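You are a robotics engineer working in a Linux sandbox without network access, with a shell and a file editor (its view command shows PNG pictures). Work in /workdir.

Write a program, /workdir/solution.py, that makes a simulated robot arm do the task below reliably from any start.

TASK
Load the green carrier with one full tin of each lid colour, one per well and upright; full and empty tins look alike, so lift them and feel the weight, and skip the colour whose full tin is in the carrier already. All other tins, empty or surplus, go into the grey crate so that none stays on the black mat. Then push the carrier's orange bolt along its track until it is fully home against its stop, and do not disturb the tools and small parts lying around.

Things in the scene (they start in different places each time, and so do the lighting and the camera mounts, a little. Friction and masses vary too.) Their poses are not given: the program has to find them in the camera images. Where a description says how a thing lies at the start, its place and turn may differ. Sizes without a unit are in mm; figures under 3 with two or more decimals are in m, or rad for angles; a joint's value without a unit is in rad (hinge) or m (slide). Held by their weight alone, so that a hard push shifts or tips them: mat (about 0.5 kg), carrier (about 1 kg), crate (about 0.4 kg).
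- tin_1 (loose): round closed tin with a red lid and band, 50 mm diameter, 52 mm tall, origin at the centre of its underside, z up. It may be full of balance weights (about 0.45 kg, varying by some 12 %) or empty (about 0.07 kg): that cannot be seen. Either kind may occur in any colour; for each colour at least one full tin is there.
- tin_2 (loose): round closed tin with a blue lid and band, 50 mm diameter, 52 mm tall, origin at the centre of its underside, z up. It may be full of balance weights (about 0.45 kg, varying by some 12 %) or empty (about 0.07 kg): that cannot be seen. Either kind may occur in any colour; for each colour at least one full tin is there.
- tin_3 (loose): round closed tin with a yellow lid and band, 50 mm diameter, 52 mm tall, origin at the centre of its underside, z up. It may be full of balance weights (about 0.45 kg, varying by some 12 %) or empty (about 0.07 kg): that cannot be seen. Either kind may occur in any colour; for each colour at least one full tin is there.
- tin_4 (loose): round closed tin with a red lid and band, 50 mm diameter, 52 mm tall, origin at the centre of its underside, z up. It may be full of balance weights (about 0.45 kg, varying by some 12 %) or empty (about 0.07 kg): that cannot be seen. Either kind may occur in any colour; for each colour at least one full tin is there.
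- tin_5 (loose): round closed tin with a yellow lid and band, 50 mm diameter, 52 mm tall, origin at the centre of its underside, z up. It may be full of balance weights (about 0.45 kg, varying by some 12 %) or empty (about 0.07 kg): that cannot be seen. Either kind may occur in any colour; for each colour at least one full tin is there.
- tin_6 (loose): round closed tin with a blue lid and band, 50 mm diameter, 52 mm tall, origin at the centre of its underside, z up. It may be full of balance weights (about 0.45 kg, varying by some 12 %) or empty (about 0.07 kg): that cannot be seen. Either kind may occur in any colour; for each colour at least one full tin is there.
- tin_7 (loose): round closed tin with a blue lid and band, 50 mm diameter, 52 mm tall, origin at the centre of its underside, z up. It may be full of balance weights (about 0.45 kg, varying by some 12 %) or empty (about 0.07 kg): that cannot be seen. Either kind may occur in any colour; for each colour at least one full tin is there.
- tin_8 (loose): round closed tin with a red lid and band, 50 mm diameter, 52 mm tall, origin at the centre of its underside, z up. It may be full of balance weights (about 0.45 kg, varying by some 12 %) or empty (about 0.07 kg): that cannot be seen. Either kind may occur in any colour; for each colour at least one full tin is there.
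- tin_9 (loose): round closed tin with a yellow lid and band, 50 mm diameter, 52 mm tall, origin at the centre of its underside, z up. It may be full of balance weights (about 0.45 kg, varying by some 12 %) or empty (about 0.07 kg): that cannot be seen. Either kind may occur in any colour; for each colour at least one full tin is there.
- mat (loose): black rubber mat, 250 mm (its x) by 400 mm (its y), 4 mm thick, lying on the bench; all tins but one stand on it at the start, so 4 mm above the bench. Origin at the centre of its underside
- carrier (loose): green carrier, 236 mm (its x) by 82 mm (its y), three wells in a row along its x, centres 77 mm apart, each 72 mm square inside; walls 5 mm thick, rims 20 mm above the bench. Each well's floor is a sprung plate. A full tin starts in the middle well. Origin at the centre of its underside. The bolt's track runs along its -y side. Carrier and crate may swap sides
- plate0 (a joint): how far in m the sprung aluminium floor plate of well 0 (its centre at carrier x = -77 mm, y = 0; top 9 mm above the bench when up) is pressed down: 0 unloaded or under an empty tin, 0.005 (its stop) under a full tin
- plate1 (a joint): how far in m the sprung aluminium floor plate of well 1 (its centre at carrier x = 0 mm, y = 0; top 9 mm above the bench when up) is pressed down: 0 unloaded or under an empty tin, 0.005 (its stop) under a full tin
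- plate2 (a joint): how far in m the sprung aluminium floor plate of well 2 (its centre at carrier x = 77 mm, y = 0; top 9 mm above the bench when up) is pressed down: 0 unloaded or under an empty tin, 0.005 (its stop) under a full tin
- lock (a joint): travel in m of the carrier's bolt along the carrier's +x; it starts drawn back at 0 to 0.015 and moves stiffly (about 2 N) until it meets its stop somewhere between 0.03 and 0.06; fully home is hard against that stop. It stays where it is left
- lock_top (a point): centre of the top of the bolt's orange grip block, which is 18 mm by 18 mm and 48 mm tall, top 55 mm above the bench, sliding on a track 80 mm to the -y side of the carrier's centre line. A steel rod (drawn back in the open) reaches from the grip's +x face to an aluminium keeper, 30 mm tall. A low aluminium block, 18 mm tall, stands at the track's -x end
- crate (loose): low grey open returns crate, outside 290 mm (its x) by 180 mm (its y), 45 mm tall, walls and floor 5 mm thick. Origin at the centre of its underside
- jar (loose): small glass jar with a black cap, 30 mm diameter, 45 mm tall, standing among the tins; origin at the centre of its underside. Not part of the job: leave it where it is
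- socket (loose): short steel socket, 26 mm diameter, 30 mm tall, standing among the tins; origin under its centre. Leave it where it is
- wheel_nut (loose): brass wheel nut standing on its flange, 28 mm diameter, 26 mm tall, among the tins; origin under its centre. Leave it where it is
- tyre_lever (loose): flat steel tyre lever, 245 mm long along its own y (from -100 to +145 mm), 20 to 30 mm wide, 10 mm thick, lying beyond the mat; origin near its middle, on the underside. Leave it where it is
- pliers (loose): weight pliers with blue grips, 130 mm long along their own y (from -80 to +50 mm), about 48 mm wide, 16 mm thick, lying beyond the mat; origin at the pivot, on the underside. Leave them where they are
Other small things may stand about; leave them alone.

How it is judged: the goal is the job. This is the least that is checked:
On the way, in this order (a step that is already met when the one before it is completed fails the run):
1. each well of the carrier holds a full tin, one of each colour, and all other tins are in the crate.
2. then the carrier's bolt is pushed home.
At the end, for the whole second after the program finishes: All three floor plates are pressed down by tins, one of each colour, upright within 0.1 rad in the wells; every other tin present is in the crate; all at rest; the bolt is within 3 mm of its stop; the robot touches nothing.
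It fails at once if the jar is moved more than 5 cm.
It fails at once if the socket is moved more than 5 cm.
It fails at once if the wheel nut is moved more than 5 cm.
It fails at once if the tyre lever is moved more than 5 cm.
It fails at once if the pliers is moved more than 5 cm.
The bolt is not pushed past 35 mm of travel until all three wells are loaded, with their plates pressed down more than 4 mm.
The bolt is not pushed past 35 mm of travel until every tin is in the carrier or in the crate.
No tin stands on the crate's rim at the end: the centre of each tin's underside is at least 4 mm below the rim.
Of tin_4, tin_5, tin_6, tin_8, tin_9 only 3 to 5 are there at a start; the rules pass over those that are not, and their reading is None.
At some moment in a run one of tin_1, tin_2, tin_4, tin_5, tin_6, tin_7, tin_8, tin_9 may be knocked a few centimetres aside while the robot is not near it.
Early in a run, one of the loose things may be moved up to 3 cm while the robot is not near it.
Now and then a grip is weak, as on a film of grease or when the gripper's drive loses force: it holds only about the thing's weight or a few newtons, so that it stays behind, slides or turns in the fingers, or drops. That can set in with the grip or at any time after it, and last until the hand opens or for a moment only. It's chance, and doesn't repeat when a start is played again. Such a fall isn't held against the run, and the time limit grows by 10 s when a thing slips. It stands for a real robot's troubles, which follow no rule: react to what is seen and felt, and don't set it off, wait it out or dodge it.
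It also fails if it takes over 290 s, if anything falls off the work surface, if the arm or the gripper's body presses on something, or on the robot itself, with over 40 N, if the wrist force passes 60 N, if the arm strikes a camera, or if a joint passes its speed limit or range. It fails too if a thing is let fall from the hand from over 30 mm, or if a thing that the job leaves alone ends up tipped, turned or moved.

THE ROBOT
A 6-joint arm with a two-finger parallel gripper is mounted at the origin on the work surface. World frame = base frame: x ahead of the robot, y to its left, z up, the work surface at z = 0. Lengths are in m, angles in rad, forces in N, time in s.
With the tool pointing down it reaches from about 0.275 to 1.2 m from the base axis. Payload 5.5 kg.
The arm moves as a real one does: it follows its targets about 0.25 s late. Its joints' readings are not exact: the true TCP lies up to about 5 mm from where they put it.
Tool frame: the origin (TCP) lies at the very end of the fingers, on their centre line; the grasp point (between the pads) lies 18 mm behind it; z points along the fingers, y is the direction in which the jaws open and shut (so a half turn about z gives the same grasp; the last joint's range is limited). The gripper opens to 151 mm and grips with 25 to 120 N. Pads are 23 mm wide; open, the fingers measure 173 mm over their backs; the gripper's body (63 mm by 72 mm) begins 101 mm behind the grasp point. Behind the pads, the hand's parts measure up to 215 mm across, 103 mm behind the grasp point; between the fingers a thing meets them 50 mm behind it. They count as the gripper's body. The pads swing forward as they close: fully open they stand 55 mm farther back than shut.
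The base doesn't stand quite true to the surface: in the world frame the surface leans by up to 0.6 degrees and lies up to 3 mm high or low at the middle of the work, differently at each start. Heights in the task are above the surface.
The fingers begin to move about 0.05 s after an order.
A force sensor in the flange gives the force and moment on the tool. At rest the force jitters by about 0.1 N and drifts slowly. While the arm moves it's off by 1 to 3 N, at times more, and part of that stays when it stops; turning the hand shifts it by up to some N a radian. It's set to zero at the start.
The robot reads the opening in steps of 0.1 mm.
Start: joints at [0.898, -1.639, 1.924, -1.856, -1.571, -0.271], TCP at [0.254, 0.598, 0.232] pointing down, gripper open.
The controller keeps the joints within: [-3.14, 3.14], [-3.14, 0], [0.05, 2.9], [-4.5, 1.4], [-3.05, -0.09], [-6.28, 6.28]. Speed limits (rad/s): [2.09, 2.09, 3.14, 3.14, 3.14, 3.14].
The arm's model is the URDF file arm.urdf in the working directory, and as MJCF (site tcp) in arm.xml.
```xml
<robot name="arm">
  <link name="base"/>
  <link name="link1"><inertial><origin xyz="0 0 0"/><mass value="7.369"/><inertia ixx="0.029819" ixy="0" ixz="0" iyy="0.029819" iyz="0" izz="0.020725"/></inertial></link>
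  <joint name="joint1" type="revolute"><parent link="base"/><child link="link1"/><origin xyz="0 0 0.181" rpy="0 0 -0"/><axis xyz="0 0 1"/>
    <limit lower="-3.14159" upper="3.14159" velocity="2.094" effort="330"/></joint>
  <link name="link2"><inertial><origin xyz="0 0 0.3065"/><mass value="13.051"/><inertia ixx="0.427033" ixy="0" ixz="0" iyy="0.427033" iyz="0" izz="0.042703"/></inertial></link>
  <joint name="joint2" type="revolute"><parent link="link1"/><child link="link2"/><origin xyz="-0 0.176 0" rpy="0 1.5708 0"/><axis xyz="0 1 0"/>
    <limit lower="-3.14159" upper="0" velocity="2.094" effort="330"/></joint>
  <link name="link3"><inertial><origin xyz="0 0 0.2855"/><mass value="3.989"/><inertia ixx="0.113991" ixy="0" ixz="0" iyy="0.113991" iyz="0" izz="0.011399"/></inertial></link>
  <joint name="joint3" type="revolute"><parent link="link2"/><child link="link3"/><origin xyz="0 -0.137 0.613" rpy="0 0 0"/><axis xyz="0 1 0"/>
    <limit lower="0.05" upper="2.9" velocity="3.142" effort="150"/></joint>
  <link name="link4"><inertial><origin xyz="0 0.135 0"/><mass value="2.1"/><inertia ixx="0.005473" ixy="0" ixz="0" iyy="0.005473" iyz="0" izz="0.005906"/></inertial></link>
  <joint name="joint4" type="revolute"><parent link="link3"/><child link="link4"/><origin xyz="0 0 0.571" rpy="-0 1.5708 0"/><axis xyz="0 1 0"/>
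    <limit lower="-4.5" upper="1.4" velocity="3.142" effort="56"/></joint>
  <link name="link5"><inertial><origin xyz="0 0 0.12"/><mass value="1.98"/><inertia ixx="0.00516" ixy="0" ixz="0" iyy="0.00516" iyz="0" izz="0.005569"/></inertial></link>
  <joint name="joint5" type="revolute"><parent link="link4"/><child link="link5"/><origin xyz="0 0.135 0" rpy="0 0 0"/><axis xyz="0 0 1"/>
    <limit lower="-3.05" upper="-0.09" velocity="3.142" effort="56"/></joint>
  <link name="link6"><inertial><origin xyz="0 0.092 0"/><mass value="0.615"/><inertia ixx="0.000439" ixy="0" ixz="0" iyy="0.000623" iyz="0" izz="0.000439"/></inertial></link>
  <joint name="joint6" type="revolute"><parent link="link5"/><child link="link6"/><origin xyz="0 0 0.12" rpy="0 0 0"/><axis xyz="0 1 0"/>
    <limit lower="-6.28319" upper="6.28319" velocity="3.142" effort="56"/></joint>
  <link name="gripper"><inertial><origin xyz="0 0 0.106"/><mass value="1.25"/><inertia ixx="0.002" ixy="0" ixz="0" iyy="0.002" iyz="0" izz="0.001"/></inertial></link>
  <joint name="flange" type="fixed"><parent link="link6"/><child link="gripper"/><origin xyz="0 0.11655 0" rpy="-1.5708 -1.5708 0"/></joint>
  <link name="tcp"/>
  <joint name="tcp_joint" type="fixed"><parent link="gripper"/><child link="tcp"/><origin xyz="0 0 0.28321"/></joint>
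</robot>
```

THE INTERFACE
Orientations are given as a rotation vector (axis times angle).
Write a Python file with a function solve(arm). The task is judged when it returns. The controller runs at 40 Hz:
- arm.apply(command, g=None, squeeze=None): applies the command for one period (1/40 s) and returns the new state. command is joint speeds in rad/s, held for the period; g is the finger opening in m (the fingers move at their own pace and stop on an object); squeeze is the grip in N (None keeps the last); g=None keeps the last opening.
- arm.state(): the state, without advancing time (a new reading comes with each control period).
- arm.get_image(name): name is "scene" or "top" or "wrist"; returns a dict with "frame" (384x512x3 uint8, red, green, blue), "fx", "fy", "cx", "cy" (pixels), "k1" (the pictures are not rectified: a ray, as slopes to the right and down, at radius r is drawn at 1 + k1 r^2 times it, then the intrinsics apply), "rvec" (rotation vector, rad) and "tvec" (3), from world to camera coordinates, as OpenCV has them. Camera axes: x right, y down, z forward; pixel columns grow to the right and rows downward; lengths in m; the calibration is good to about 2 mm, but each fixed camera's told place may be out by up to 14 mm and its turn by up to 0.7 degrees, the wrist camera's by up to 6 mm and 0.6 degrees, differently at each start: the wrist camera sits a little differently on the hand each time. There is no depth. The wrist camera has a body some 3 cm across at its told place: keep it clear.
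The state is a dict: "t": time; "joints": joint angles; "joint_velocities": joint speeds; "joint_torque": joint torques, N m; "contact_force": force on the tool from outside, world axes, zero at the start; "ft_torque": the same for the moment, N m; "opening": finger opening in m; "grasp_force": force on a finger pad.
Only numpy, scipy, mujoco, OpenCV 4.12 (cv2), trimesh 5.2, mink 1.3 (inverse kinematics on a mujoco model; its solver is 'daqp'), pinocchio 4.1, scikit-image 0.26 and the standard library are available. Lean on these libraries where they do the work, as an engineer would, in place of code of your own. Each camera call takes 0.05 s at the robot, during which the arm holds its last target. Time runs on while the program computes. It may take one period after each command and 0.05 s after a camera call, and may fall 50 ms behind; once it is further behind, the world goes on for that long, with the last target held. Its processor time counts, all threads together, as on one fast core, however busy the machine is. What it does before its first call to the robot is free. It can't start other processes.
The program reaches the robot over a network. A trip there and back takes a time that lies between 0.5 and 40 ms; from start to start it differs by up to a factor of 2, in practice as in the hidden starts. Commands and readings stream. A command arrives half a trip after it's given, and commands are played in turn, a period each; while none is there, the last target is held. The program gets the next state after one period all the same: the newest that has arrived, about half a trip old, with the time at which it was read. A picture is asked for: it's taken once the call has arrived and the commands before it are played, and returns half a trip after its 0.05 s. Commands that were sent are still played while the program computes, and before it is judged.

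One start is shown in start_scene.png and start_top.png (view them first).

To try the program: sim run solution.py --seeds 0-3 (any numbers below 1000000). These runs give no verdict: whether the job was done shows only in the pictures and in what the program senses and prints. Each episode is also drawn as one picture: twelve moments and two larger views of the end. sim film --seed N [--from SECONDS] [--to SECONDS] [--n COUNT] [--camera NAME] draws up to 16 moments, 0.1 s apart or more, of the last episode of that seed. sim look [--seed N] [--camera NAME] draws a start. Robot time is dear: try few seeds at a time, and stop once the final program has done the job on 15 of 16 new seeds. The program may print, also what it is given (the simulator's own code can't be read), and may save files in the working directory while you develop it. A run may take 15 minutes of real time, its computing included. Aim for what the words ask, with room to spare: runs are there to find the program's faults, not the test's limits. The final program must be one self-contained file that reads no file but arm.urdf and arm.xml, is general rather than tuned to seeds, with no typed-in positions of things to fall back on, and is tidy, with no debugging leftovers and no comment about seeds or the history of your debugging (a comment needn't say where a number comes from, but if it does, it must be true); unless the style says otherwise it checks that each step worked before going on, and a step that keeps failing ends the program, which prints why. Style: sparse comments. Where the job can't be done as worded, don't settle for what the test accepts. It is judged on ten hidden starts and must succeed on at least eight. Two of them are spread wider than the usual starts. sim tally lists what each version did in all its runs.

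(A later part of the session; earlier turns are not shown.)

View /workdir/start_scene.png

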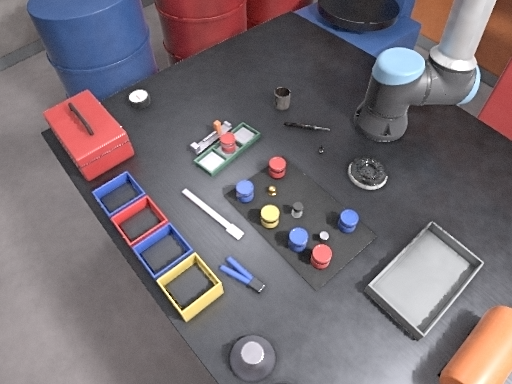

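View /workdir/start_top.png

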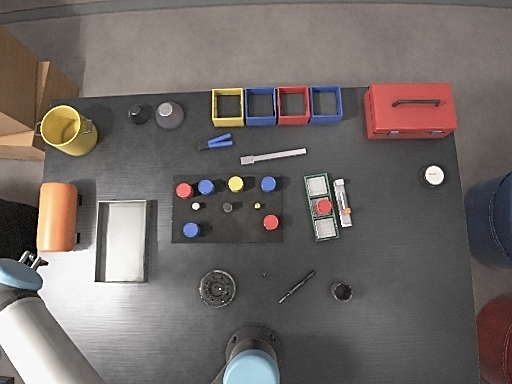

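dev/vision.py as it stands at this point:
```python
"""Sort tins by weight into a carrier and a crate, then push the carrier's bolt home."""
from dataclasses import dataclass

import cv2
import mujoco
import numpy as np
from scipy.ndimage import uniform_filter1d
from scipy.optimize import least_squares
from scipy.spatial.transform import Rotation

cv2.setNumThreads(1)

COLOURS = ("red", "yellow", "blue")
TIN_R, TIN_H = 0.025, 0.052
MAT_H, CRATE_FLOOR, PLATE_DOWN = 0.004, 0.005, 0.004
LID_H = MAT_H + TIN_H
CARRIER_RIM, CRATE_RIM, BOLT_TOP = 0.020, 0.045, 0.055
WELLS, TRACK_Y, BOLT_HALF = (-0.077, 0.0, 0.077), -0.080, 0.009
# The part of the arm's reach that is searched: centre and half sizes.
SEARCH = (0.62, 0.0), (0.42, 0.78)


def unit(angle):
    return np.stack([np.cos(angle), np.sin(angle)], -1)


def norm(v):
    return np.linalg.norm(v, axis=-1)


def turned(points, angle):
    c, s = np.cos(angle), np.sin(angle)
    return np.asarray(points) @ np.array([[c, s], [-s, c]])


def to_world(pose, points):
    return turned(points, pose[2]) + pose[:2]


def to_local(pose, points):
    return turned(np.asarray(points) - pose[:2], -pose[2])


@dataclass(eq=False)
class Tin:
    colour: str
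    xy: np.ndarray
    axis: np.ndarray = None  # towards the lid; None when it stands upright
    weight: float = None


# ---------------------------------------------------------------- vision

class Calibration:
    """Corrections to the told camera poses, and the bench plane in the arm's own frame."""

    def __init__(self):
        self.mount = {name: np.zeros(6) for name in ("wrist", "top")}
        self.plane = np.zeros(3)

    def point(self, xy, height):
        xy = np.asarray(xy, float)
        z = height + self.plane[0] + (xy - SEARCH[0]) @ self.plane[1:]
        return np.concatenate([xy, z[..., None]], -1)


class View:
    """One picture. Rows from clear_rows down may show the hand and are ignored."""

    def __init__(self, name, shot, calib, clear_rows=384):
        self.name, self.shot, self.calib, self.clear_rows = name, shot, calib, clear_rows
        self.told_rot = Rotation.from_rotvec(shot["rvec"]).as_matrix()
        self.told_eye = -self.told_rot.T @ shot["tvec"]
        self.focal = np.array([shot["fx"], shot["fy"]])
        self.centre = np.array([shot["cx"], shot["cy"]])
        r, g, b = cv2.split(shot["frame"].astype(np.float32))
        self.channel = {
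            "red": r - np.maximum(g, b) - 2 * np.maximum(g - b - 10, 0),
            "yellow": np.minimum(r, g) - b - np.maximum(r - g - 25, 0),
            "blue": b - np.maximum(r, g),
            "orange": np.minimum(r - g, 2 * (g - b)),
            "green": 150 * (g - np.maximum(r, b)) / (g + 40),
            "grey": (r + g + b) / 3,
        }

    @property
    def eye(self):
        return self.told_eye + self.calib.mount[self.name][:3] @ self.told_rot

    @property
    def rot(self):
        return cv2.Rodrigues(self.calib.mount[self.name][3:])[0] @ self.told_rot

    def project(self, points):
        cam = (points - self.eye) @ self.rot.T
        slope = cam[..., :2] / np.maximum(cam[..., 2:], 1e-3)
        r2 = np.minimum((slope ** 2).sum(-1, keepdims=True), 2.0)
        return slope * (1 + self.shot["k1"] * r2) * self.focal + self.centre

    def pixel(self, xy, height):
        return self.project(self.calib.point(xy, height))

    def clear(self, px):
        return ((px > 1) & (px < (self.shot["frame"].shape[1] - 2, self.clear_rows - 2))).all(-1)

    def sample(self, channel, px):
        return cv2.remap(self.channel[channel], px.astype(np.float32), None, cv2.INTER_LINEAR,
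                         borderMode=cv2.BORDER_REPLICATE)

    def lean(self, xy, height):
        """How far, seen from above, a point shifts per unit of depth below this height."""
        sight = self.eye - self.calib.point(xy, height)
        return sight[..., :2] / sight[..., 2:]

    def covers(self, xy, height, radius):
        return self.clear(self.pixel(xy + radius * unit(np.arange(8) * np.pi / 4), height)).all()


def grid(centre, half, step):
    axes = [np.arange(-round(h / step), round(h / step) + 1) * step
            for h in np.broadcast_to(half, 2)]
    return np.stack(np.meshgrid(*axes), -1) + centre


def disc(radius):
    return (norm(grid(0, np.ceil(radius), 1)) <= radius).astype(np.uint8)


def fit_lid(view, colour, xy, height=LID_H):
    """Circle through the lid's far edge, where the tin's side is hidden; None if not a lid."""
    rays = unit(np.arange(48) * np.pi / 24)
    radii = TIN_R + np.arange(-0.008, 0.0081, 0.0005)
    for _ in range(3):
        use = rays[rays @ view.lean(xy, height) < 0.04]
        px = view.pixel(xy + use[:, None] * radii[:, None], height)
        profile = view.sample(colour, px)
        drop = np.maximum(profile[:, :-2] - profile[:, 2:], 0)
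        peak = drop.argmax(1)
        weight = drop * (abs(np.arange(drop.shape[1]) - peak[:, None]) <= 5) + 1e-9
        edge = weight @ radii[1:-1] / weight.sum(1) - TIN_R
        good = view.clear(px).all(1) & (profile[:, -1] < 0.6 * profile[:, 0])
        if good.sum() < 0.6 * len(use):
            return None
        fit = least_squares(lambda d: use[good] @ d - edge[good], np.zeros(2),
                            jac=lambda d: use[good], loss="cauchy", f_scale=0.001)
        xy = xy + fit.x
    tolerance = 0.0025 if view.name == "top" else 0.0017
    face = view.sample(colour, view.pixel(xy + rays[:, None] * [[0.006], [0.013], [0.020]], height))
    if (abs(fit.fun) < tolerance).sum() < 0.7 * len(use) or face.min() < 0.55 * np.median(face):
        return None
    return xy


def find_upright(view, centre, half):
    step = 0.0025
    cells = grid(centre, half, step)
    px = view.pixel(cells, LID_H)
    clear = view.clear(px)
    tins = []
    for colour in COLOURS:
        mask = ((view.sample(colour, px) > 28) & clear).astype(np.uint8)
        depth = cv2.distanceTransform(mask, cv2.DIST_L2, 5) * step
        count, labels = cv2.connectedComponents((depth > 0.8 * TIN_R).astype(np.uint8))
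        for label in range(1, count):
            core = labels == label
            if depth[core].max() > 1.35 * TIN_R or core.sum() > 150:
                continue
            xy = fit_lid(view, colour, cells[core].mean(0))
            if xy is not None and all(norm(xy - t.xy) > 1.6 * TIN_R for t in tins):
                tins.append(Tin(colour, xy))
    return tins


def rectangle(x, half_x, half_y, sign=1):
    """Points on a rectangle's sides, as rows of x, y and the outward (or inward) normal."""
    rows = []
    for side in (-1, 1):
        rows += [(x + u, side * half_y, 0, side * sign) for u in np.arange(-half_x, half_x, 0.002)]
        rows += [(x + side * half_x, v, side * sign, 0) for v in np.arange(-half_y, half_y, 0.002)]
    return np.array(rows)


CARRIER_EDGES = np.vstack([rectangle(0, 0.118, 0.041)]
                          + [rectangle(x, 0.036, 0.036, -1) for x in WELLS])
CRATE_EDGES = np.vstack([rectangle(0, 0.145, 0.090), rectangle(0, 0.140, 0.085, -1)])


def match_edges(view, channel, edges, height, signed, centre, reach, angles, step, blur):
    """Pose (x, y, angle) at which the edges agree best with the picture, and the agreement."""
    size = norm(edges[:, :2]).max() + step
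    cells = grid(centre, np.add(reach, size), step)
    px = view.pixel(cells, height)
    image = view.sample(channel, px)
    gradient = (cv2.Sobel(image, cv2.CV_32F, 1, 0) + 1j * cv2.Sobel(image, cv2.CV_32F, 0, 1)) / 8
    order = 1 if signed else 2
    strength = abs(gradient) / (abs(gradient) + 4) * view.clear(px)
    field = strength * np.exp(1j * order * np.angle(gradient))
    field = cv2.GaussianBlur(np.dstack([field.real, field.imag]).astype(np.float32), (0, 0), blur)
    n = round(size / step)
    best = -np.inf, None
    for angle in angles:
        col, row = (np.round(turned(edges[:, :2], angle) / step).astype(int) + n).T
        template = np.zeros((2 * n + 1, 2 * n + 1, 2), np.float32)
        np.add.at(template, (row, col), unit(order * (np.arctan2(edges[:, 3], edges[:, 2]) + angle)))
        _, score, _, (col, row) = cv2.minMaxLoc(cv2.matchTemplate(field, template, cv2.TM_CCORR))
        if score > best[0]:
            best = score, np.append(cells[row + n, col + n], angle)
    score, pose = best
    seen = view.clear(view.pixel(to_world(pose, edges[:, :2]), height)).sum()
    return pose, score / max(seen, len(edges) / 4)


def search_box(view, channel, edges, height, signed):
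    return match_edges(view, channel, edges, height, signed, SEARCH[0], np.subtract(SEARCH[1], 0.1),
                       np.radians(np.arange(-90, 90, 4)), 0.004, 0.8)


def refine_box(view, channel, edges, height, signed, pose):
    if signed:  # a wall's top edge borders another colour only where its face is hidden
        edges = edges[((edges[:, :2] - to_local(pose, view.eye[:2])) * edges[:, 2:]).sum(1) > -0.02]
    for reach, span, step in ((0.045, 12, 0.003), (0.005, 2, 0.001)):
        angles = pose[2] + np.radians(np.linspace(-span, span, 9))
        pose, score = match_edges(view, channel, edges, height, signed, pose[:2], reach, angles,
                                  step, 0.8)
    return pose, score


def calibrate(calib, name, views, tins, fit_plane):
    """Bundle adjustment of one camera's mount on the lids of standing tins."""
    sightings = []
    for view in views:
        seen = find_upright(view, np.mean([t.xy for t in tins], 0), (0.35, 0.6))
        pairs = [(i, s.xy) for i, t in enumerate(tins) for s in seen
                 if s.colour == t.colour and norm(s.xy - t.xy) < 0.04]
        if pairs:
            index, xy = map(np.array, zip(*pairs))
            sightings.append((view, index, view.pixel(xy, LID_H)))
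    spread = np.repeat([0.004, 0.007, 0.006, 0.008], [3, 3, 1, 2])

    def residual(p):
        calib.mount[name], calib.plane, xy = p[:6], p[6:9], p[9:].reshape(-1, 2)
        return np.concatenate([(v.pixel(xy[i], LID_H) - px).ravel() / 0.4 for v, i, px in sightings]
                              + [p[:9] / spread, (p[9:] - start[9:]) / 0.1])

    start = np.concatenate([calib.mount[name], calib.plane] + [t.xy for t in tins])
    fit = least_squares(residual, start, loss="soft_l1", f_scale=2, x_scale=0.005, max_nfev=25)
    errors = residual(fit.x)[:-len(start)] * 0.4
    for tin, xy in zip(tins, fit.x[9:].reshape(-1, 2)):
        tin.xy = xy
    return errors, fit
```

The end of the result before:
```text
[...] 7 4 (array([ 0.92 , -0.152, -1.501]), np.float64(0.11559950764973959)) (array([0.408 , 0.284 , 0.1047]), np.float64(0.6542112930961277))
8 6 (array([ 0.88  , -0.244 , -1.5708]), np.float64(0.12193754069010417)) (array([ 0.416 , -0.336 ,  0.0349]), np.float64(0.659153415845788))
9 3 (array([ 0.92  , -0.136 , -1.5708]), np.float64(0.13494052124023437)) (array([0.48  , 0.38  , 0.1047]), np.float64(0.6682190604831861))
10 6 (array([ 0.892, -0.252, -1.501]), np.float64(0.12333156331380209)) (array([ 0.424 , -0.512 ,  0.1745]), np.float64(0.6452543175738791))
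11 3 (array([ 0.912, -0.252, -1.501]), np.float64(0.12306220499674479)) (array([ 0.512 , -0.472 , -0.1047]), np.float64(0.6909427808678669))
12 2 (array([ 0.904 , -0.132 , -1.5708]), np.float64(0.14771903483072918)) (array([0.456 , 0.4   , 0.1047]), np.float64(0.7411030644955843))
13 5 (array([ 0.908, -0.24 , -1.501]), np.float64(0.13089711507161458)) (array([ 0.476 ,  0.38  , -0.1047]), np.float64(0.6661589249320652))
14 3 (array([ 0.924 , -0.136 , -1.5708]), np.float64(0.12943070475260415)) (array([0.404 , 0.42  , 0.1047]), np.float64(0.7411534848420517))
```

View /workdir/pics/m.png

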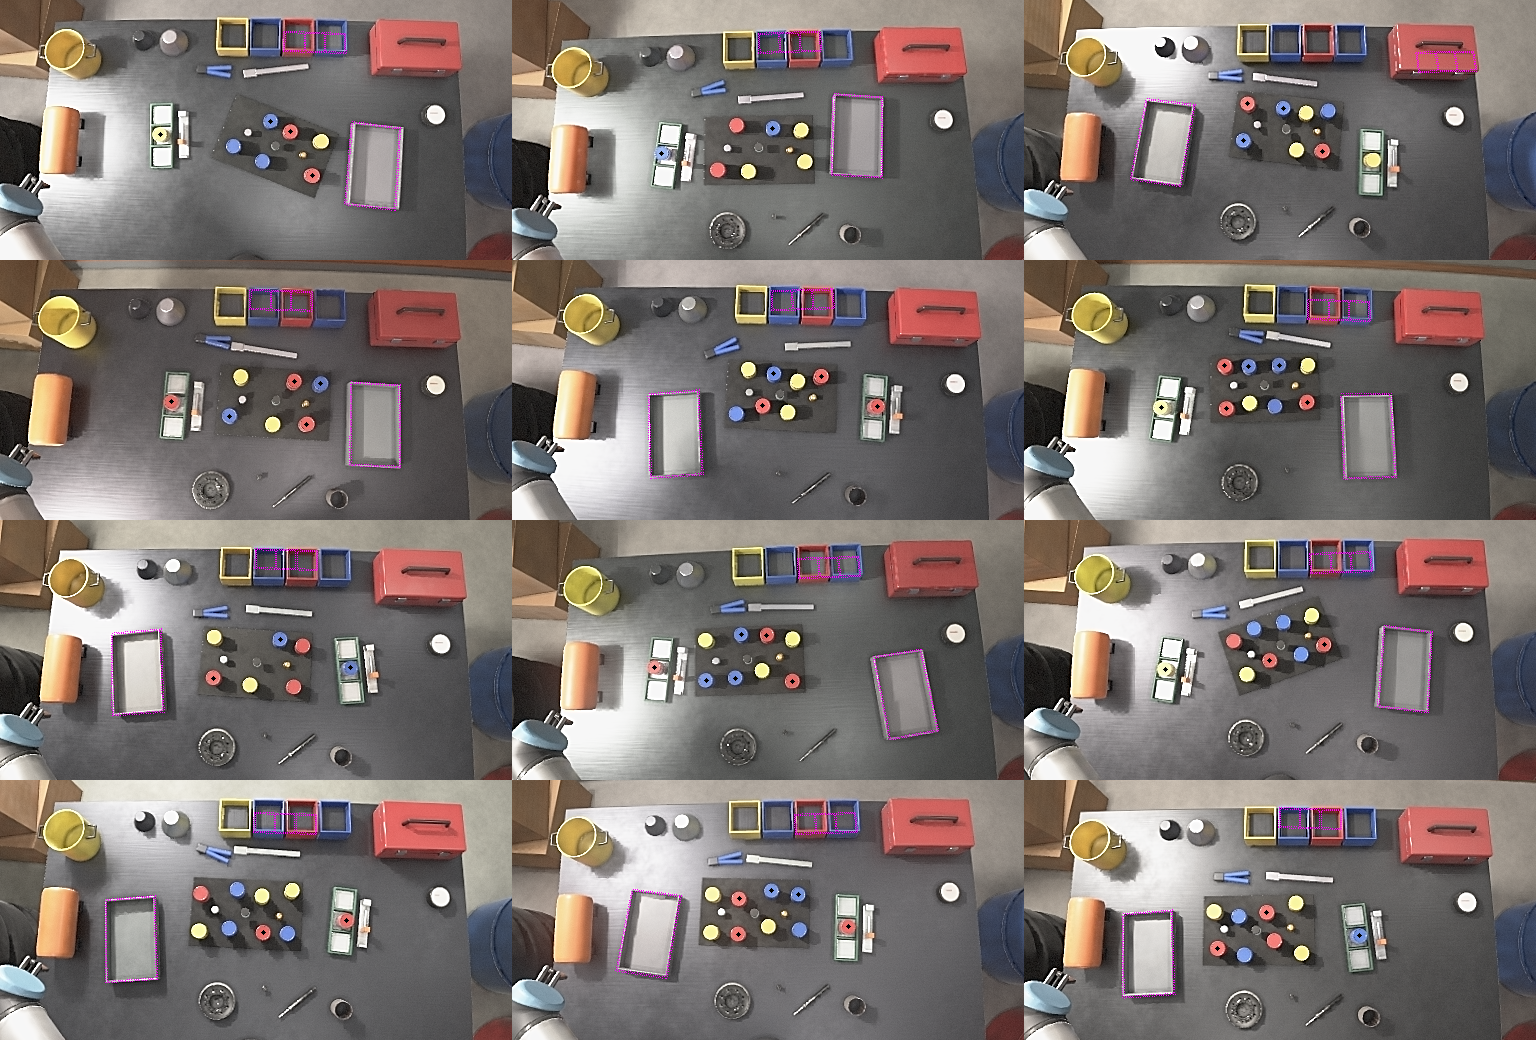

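```bash
cd /workdir; cat > dev/a3.py <<'E'
import pickle,sys,time
sys.path.insert(0,'dev')
from vision import *
np.set_printoptions(precision=0,suppress=True,linewidth=200)
log,shots=pickle.load(open('data/p1_33434.pkl','rb'))
cal=Calibration()
top=View('top',shots[0],cal)
W=[View('wrist',s,cal,185) for s in shots if s['name']=='wrist']
rows=[]
for v in (top,W[6]):
    px=v.pixel(grid((.53,0),(.15,.35),.001),LID_H)
    rows.append(np.vstack([np.hstack([cv2.remap(v.shot['frame'][...,::-1],px.astype('f4'),None,1)]+[cv2.cvtColor(np.clip(v.sample(c,px)*2+40,0,255).astype('u1'),8) for c in (*COLOURS,'green')])]))
    for c,xy in(('yellow',(.6106,.0245)),('red',(.5955,-.1587))):
        for u in unit(np.arange(4)*np.pi/2):
            print(c,v.sample(c,v.pixel(xy+u*np.arange(0,.044,.002)[None,:,None],LID_H)))
cv2.imwrite('pics/m.png',np.vstack(rows))
E
python dev/a3.py
```

View /workdir/pics/m.png

```text
yellow [[97. 97. 97. 97. 97. 96. 95. 94. 90. 85. 78. 70. 59. 46. 32. 23. 17. 12.  7.  5.  2.  1.]]
yellow [[97. 98. 98. 98. 98. 97. 95. 93. 88. 82. 74. 63. 52. 41. 30. 21. 14. 10.  7.  5.  4.  3.]]
yellow [[97. 97. 97. 98. 98. 97. 96. 95. 93. 90. 86. 81. 75. 68. 60. 51. 42. 33. 26. 19. 14.  9.]]
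yellow [[97. 97. 97. 97. 97. 97. 96. 95. 91. 87. 81. 66. 46. 43. 38. 28. 19. 13.  9.  6.  5.  4.]]
red [[124. 124. 124. 124. 124. 124. 124. 123. 121. 117. 113. 105.  95.  82.  69.  55.  43.  30.  22.  14.  11.   8.]]
red [[124. 124. 123. 122. 119. 116. 112. 106.  97.  86.  74.  61.  48.  36.  26.  19.  13.  10.   8.   7.   6.   6.]]
red [[124. 124. 123. 122. 120. 118. 115. 110. 104.  95.  86.  76.  64.  53.  42.  33.  25.  19.  14.  11.   8.   8.]]
red [[124. 124. 124. 124. 124. 123. 123. 122. 120. 118. 111. 104.  94.  83.  69.  55.  41.  31.  22.  15.  11.   8.]]
yellow [[87. 87. 87. 87. 87. 87. 87. 87. 87. 86. 83. 75. 59. 35. 15.  3. -2. -4. -4. -5. -5. -5.]]
yellow [[87. 88. 87. 87. 87. 87. 87. 87. 87. 87. 86. 87. 86. 82. 70. 47. 22.  7.  2.  1.  1.  1.]]
yellow [[87. 87. 87. 87. 87. 88. 88. 88. 88. 88. 87. 84. 77. 67. 61. 59. 54. 35. 16.  5.  2.  1.]]
yellow [[87. 87. 88. 87. 88. 88. 88. 88. 87. 81. 66. 42. 19.  7.  2.  1.  1.  1.  1.  1.  0.  1.]]
red [[136. 136. 136. 137. 137. 137. 137. 137. 137. 137. 136. 136. 134. 120.  92.  55.  24.   6.   1.  -2.  -2.  -3.]]
red [[136. 136. 136. 136. 136. 137. 136. 134. 132. 131. 131. 130. 124. 106.  85.  79.  88.  88.  71.  43.  18.   6.]]
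red [[136. 137. 137. 136. 136. 136. 135. 133. 131. 126. 114.  87.  52.  23.   8.   3.   2.   2.   2.   2.   1.   1.]]
red [[136. 136. 137. 137. 137. 138. 138. 138. 136. 136. 135. 126. 102.  65.  30.  10.   3.   1.   1.   0.   0.  -0.]]
```

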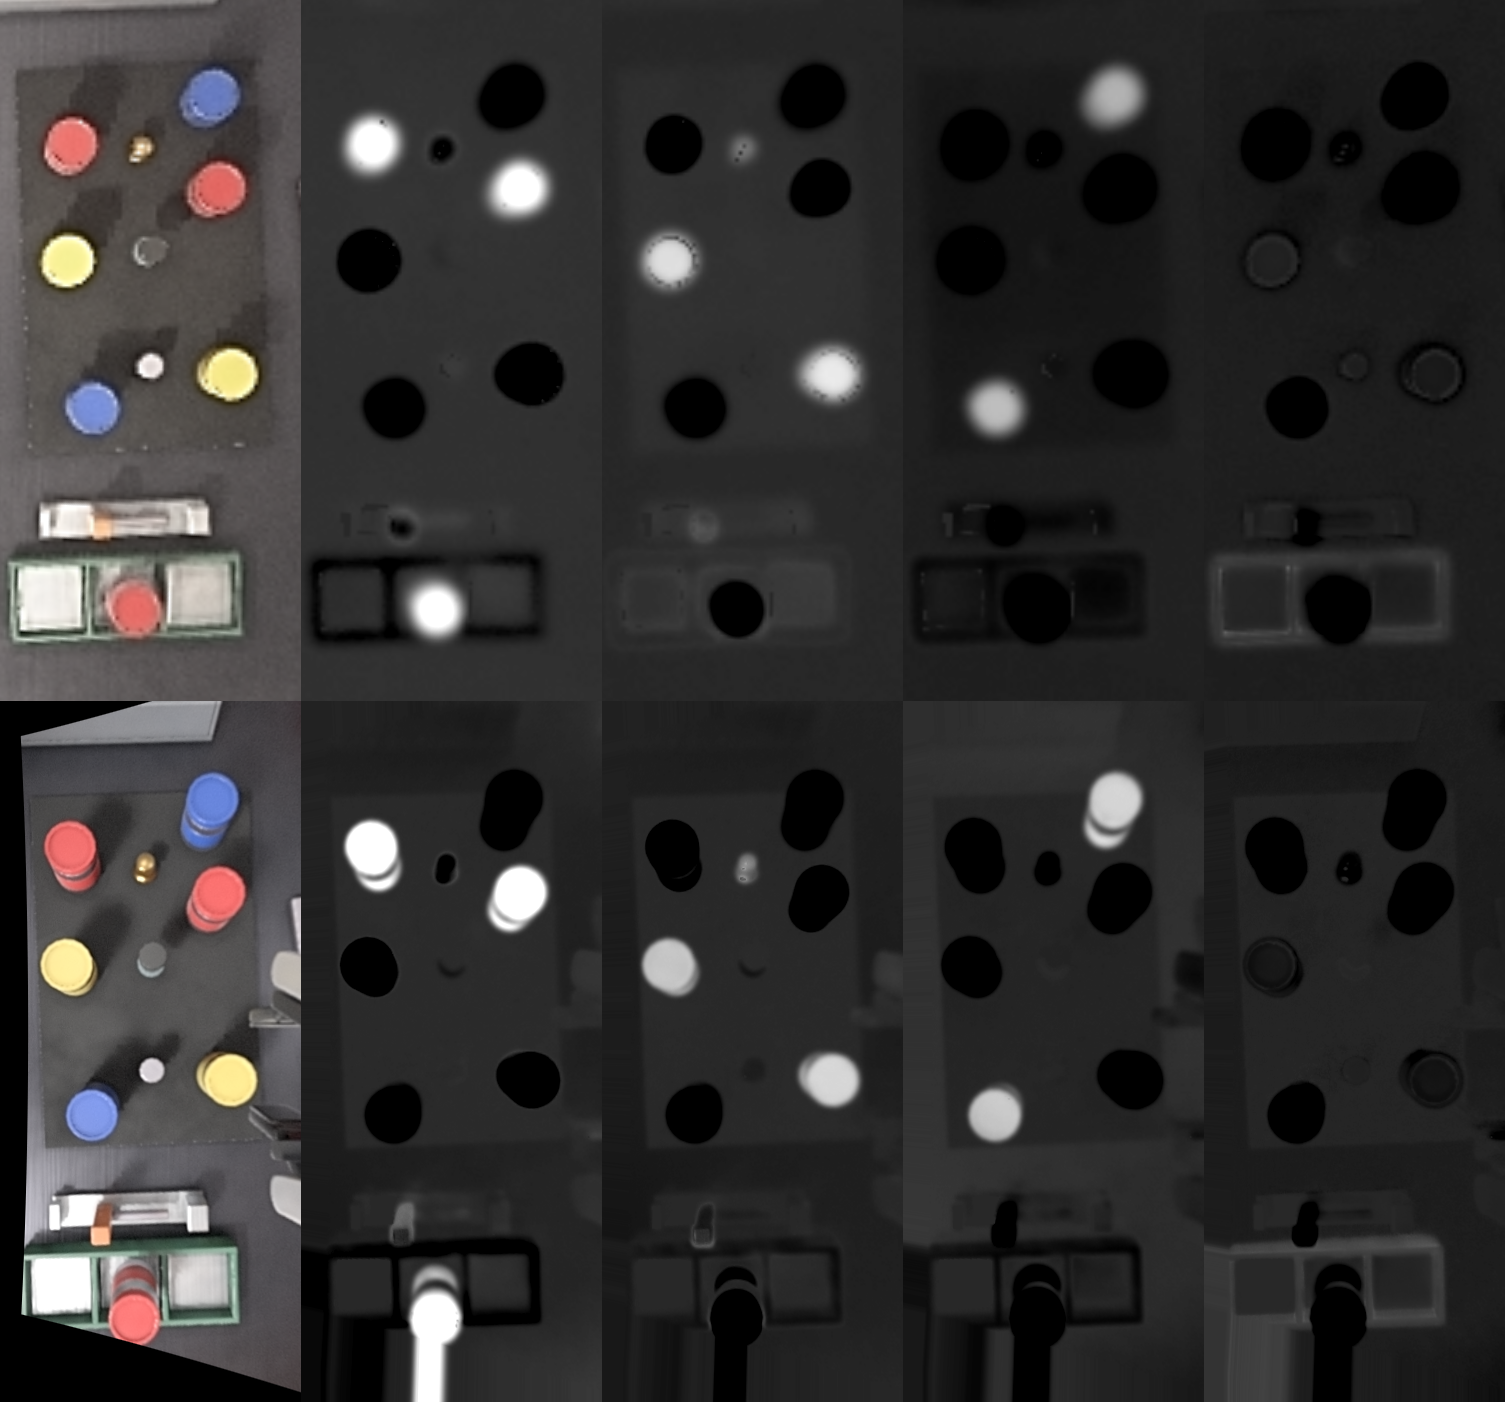

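```bash
cd /workdir; python - <<'E'
s=open('dev/vision.py').read()
a=s.index('def fit_lid'); b=s.index('def rectangle')
s=s[:a]+'''def fit_lid(view, colour, xy, height=LID_H):
    """Circle through the lid's far edge, where the tin's side is hidden; None if not a lid."""
    rays = unit(np.arange(48) * np.pi / 24)
    pixel_size = view.pixel_size(xy, height)
    offsets = np.linspace(-1, 1, 33) * max(0.008, 4.5 * pixel_size)
    for _ in range(3):
        use = rays[rays @ view.lean(xy, height) < 0.04]
        px = view.pixel(xy + use[:, None] * (TIN_R + offsets[:, None]), height)
        profile = np.maximum(view.sample(colour, px), 0)
        drop = np.maximum(profile[:, :-2] - profile[:, 2:], 0) ** 2 + 1e-9
        edge = drop @ offsets[1:-1] / drop.sum(1)
        good = view.clear(px).all(1) & (profile.min(1) < 0.5 * profile[:, 0])
        if good.sum() < 0.6 * len(use):
            return None
        fit = least_squares(lambda d: use[good] @ d - edge[good], np.zeros(2),
                            jac=lambda d: use[good], loss="cauchy", f_scale=0.001)
        xy = xy + fit.x
    face = view.sample(colour, view.pixel(xy + rays[:, None] * [[0.005], [0.011], [0.017]], height))
    round_enough = (abs(fit.fun) < max(0.0017, 0.8 * pixel_size)).sum() > 0.7 * len(use)
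    return xy if round_enough and face.min() > 0.55 * np.median(face) else None


def colour_mask(view, colour, px):
    value = view.sample(colour, px)
    peak = cv2.dilate(value, np.ones((13, 13), np.uint8))
    return ((value > np.maximum(25, 0.5 * peak)) & view.clear(px)).astype(np.uint8)


def find_upright(view, centre, half):
    step = 0.002
    cells = grid(centre, half, step)
    px = view.pixel(cells, LID_H)
    tins = []
    for colour in COLOURS:
        depth = cv2.distanceTransform(colour_mask(view, colour, px), cv2.DIST_L2, 5) * step
        count, labels = cv2.connectedComponents((depth > 0.8 * TIN_R).astype(np.uint8))
        for label in range(1, count):
            core, fill = cells[labels == label], depth[labels == label]
            if fill.max() > 1.4 * TIN_R or len(core) > 300:
                continue
            away = -view.lean(core[0], LID_H)
            xy = fit_lid(view, colour, core[np.argmax(fill + core @ away * 0.8)])
            if xy is not None and all(norm(xy - t.xy) > 1.6 * TIN_R for t in tins):
                tins.append(Tin(colour, xy))
    return tins


'''+s[b:]
s=s.replace('''    def covers(''','''    def pixel_size(self, xy, height):
        return (self.calib.point(xy, height) - self.eye) @ self.rot[2] / self.focal[0]

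    def covers(''')
s=s.replace("np.angle(gradient)","np.angle(-gradient)").replace('150 * (g - np.maximum(r, b)) / (g + 40)','300 * np.maximum(g - np.maximum(r, b), 0) / (g + 40)')
open('dev/vision.py','w').write(s)
E
python dev/a2.py
```

View /workdir/pics/m.png

```text
0.09288668632507324 [Tin(colour='red', xy=array([ 0.4514, -0.2067]), axis=None, weight=None), Tin(colour='red', xy=array([ 0.5992, -0.1625]), axis=None, weight=None), Tin(colour='red', xy=array([0.515, 0.259]), axis=None, weight=None), Tin(colour='yellow', xy=array([ 0.4457, -0.0876]), axis=None, weight=None), Tin(colour='yellow', xy=array([0.6095, 0.024 ]), axis=None, weight=None), Tin(colour='blue', xy=array([ 0.5929, -0.2559]), axis=None, weight=None), Tin(colour='blue', xy=array([0.473 , 0.0578]), axis=None, weight=None)]
(array([ 0.508 ,  0.252 , -0.0349]), np.float64(0.1981151123046875)) 0.268352746963501
(array([ 0.456 , -0.448 , -0.0349]), np.float64(0.7184032274329144)) 0.22808551788330078
0.032 []
0.026 [('yellow', array([0.6105, 0.0245])), ('blue', array([0.4687, 0.0596]))]
0.021 []
0.021 []
0.030 [('red', array([ 0.5954, -0.1587])), ('yellow', array([ 0.4415, -0.0854]))]
0.029 [('red', array([ 0.5955, -0.1587])), ('yellow', array([ 0.4416, -0.0854]))]
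0.030 [('red', array([ 0.4493, -0.2055])), ('yellow', array([ 0.4451, -0.0873])), ('blue', array([0.471 , 0.0647]))]
0.030 [('red', array([ 0.4492, -0.2055])), ('yellow', array([ 0.4452, -0.0873])), ('blue', array([0.471 , 0.0647]))]
0.025 [('blue', array([0.471 , 0.0652]))]
0.028 [('red', array([ 0.5993, -0.1597])), ('yellow', array([0.6111, 0.0291])), ('blue', array([ 0.5925, -0.2535])), ('blue', array([0.4723, 0.0646]))]
0.021 []
0.026 [('red', array([ 0.5931, -0.1519]))]
0.020 []
0.020 []
0.5597710609436035 36 0.2171541781259435 [-0.0015 -0.0032  0.0035  0.005  -0.002  -0.0045] [ 0.0047 -0.0103  0.0084]
[0.0014 0.0016 0.0012 0.0047 0.0036 0.0019 0.0013 0.0073 0.0058]
0.5371592044830322 36 0.12314456213695002 [-0.0006 -0.0032  0.0044  0.0033  0.0006 -0.0045] [ 0.0018 -0.0047  0.0022]
[0.0013 0.0016 0.0011 0.0046 0.0035 0.0018 0.0012 0.0064 0.0053]
[-0.3 -0.1  0.4 -0.1  0.   0.1 -0.  -0.   0.1  0.1  0.  -0.   0.  -0.   0.   0.  -0.1  0.  -0.   0.  -0.  -0.  -0.1  0.   0.2 -0.2 -0.1  0.1 -0.1  0.3  0.
 -0.   0.  -0.1  0.1 -0.1]
[Tin(colour='red', xy=array([ 0.4499, -0.2005]), axis=None, weight=None), Tin(colour='red', xy=array([ 0.5962, -0.1568]), axis=None, weight=None), Tin(colour='red', xy=array([0.515, 0.259]), axis=None, weight=None), Tin(colour='yellow', xy=array([ 0.4468, -0.0852]), axis=None, weight=None), Tin(colour='yellow', xy=array([0.6085, 0.0269]), axis=None, weight=None), Tin(colour='blue', xy=array([ 0.5892, -0.2482]), axis=None, weight=None), Tin(colour='blue', xy=array([0.4724, 0.0615]), axis=None, weight=None)]
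car 2 (array([ 0.506 ,  0.253 , -0.0087]), 0.33763043212890625) 0.0564579963684082
car 3 (array([ 0.509,  0.265, -0.096]), 0.3344556070963542) 0.05593419075012207
car 6 (array([ 0.51  ,  0.254 , -0.0349]), np.float64(0.3400918929303279)) 0.056153297424316406
car 12 (array([ 0.508 ,  0.263 , -0.0349]), np.float64(0.4746734912578876)) 0.05554819107055664
car 13 (array([ 0.458 ,  0.202 , -0.2793]), 0.0) 0.0555877685546875
crate 10 (array([ 0.453 , -0.437 , -0.0436]), np.float64(0.7286039821764562))
crate 11 (array([ 0.452 , -0.439 , -0.0349]), np.float64(0.7199942965467437))
(array([ 0.455 , -0.446 , -0.0436]), np.float64(0.6576549364172894))
3 7 (array([0.54  , 0.3   , 0.0349]), np.float64(0.24244966634114584)) (array([ 0.452 , -0.44  , -0.1047]), np.float64(0.7247600389563519))
4 6 (array([ 0.472 ,  0.32  , -0.1047]), np.float64(0.22072493489583334)) (array([ 0.556 , -0.344 , -0.0349]), np.float64(0.7167171312415082))
5 8 (array([ 0.464 , -0.356 , -0.1047]), np.float64(0.19093680826822917)) (array([ 0.516 ,  0.376 , -0.1047]), np.float64(0.6933385434358016))
6 7 (array([ 0.508 ,  0.252 , -0.0349]), np.float64(0.1981151123046875)) (array([ 0.456 , -0.448 , -0.0349]), np.float64(0.7184032274329144))
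7 8 (array([ 0.516 , -0.408 , -0.1047]), np.float64(0.17627083333333332)) (array([0.408 , 0.284 , 0.1047]), np.float64(0.6542112267535666))
8 9 (array([ 0.496 ,  0.368 , -0.1047]), np.float64(0.22752290852864585)) (array([ 0.416 , -0.336 ,  0.0349]), np.float64(0.659153415845788))
9 7 (array([ 0.508 , -0.36  ,  0.1047]), np.float64(0.19797347005208332)) (array([0.48  , 0.38  , 0.1047]), np.float64(0.6682190604831861))
10 9 (array([ 0.492 ,  0.352 , -0.0349]), np.float64(0.19771952311197916)) (array([ 0.424 , -0.512 ,  0.1745]), np.float64(0.6452543175738791))
11 8 (array([ 0.492 ,  0.364 , -0.1047]), np.float64(0.23458180745442708)) (array([ 0.512 , -0.472 , -0.1047]), np.float64(0.6909427808678669))
12 9 (array([ 0.54  , -0.336 , -0.1047]), np.float64(0.20892683919270832)) (array([0.456 , 0.4   , 0.1047]), np.float64(0.7411030644955843))
13 9 (array([ 0.512 , -0.308 , -0.0349]), np.float64(0.20569401041666666)) (array([ 0.476 ,  0.38  , -0.1047]), np.float64(0.6661589249320652))
14 9 (array([ 0.48  , -0.3   ,  0.1047]), np.float64(0.178380859375)) (array([0.404 , 0.42  , 0.1047]), np.float64(0.7411534848420517))
```

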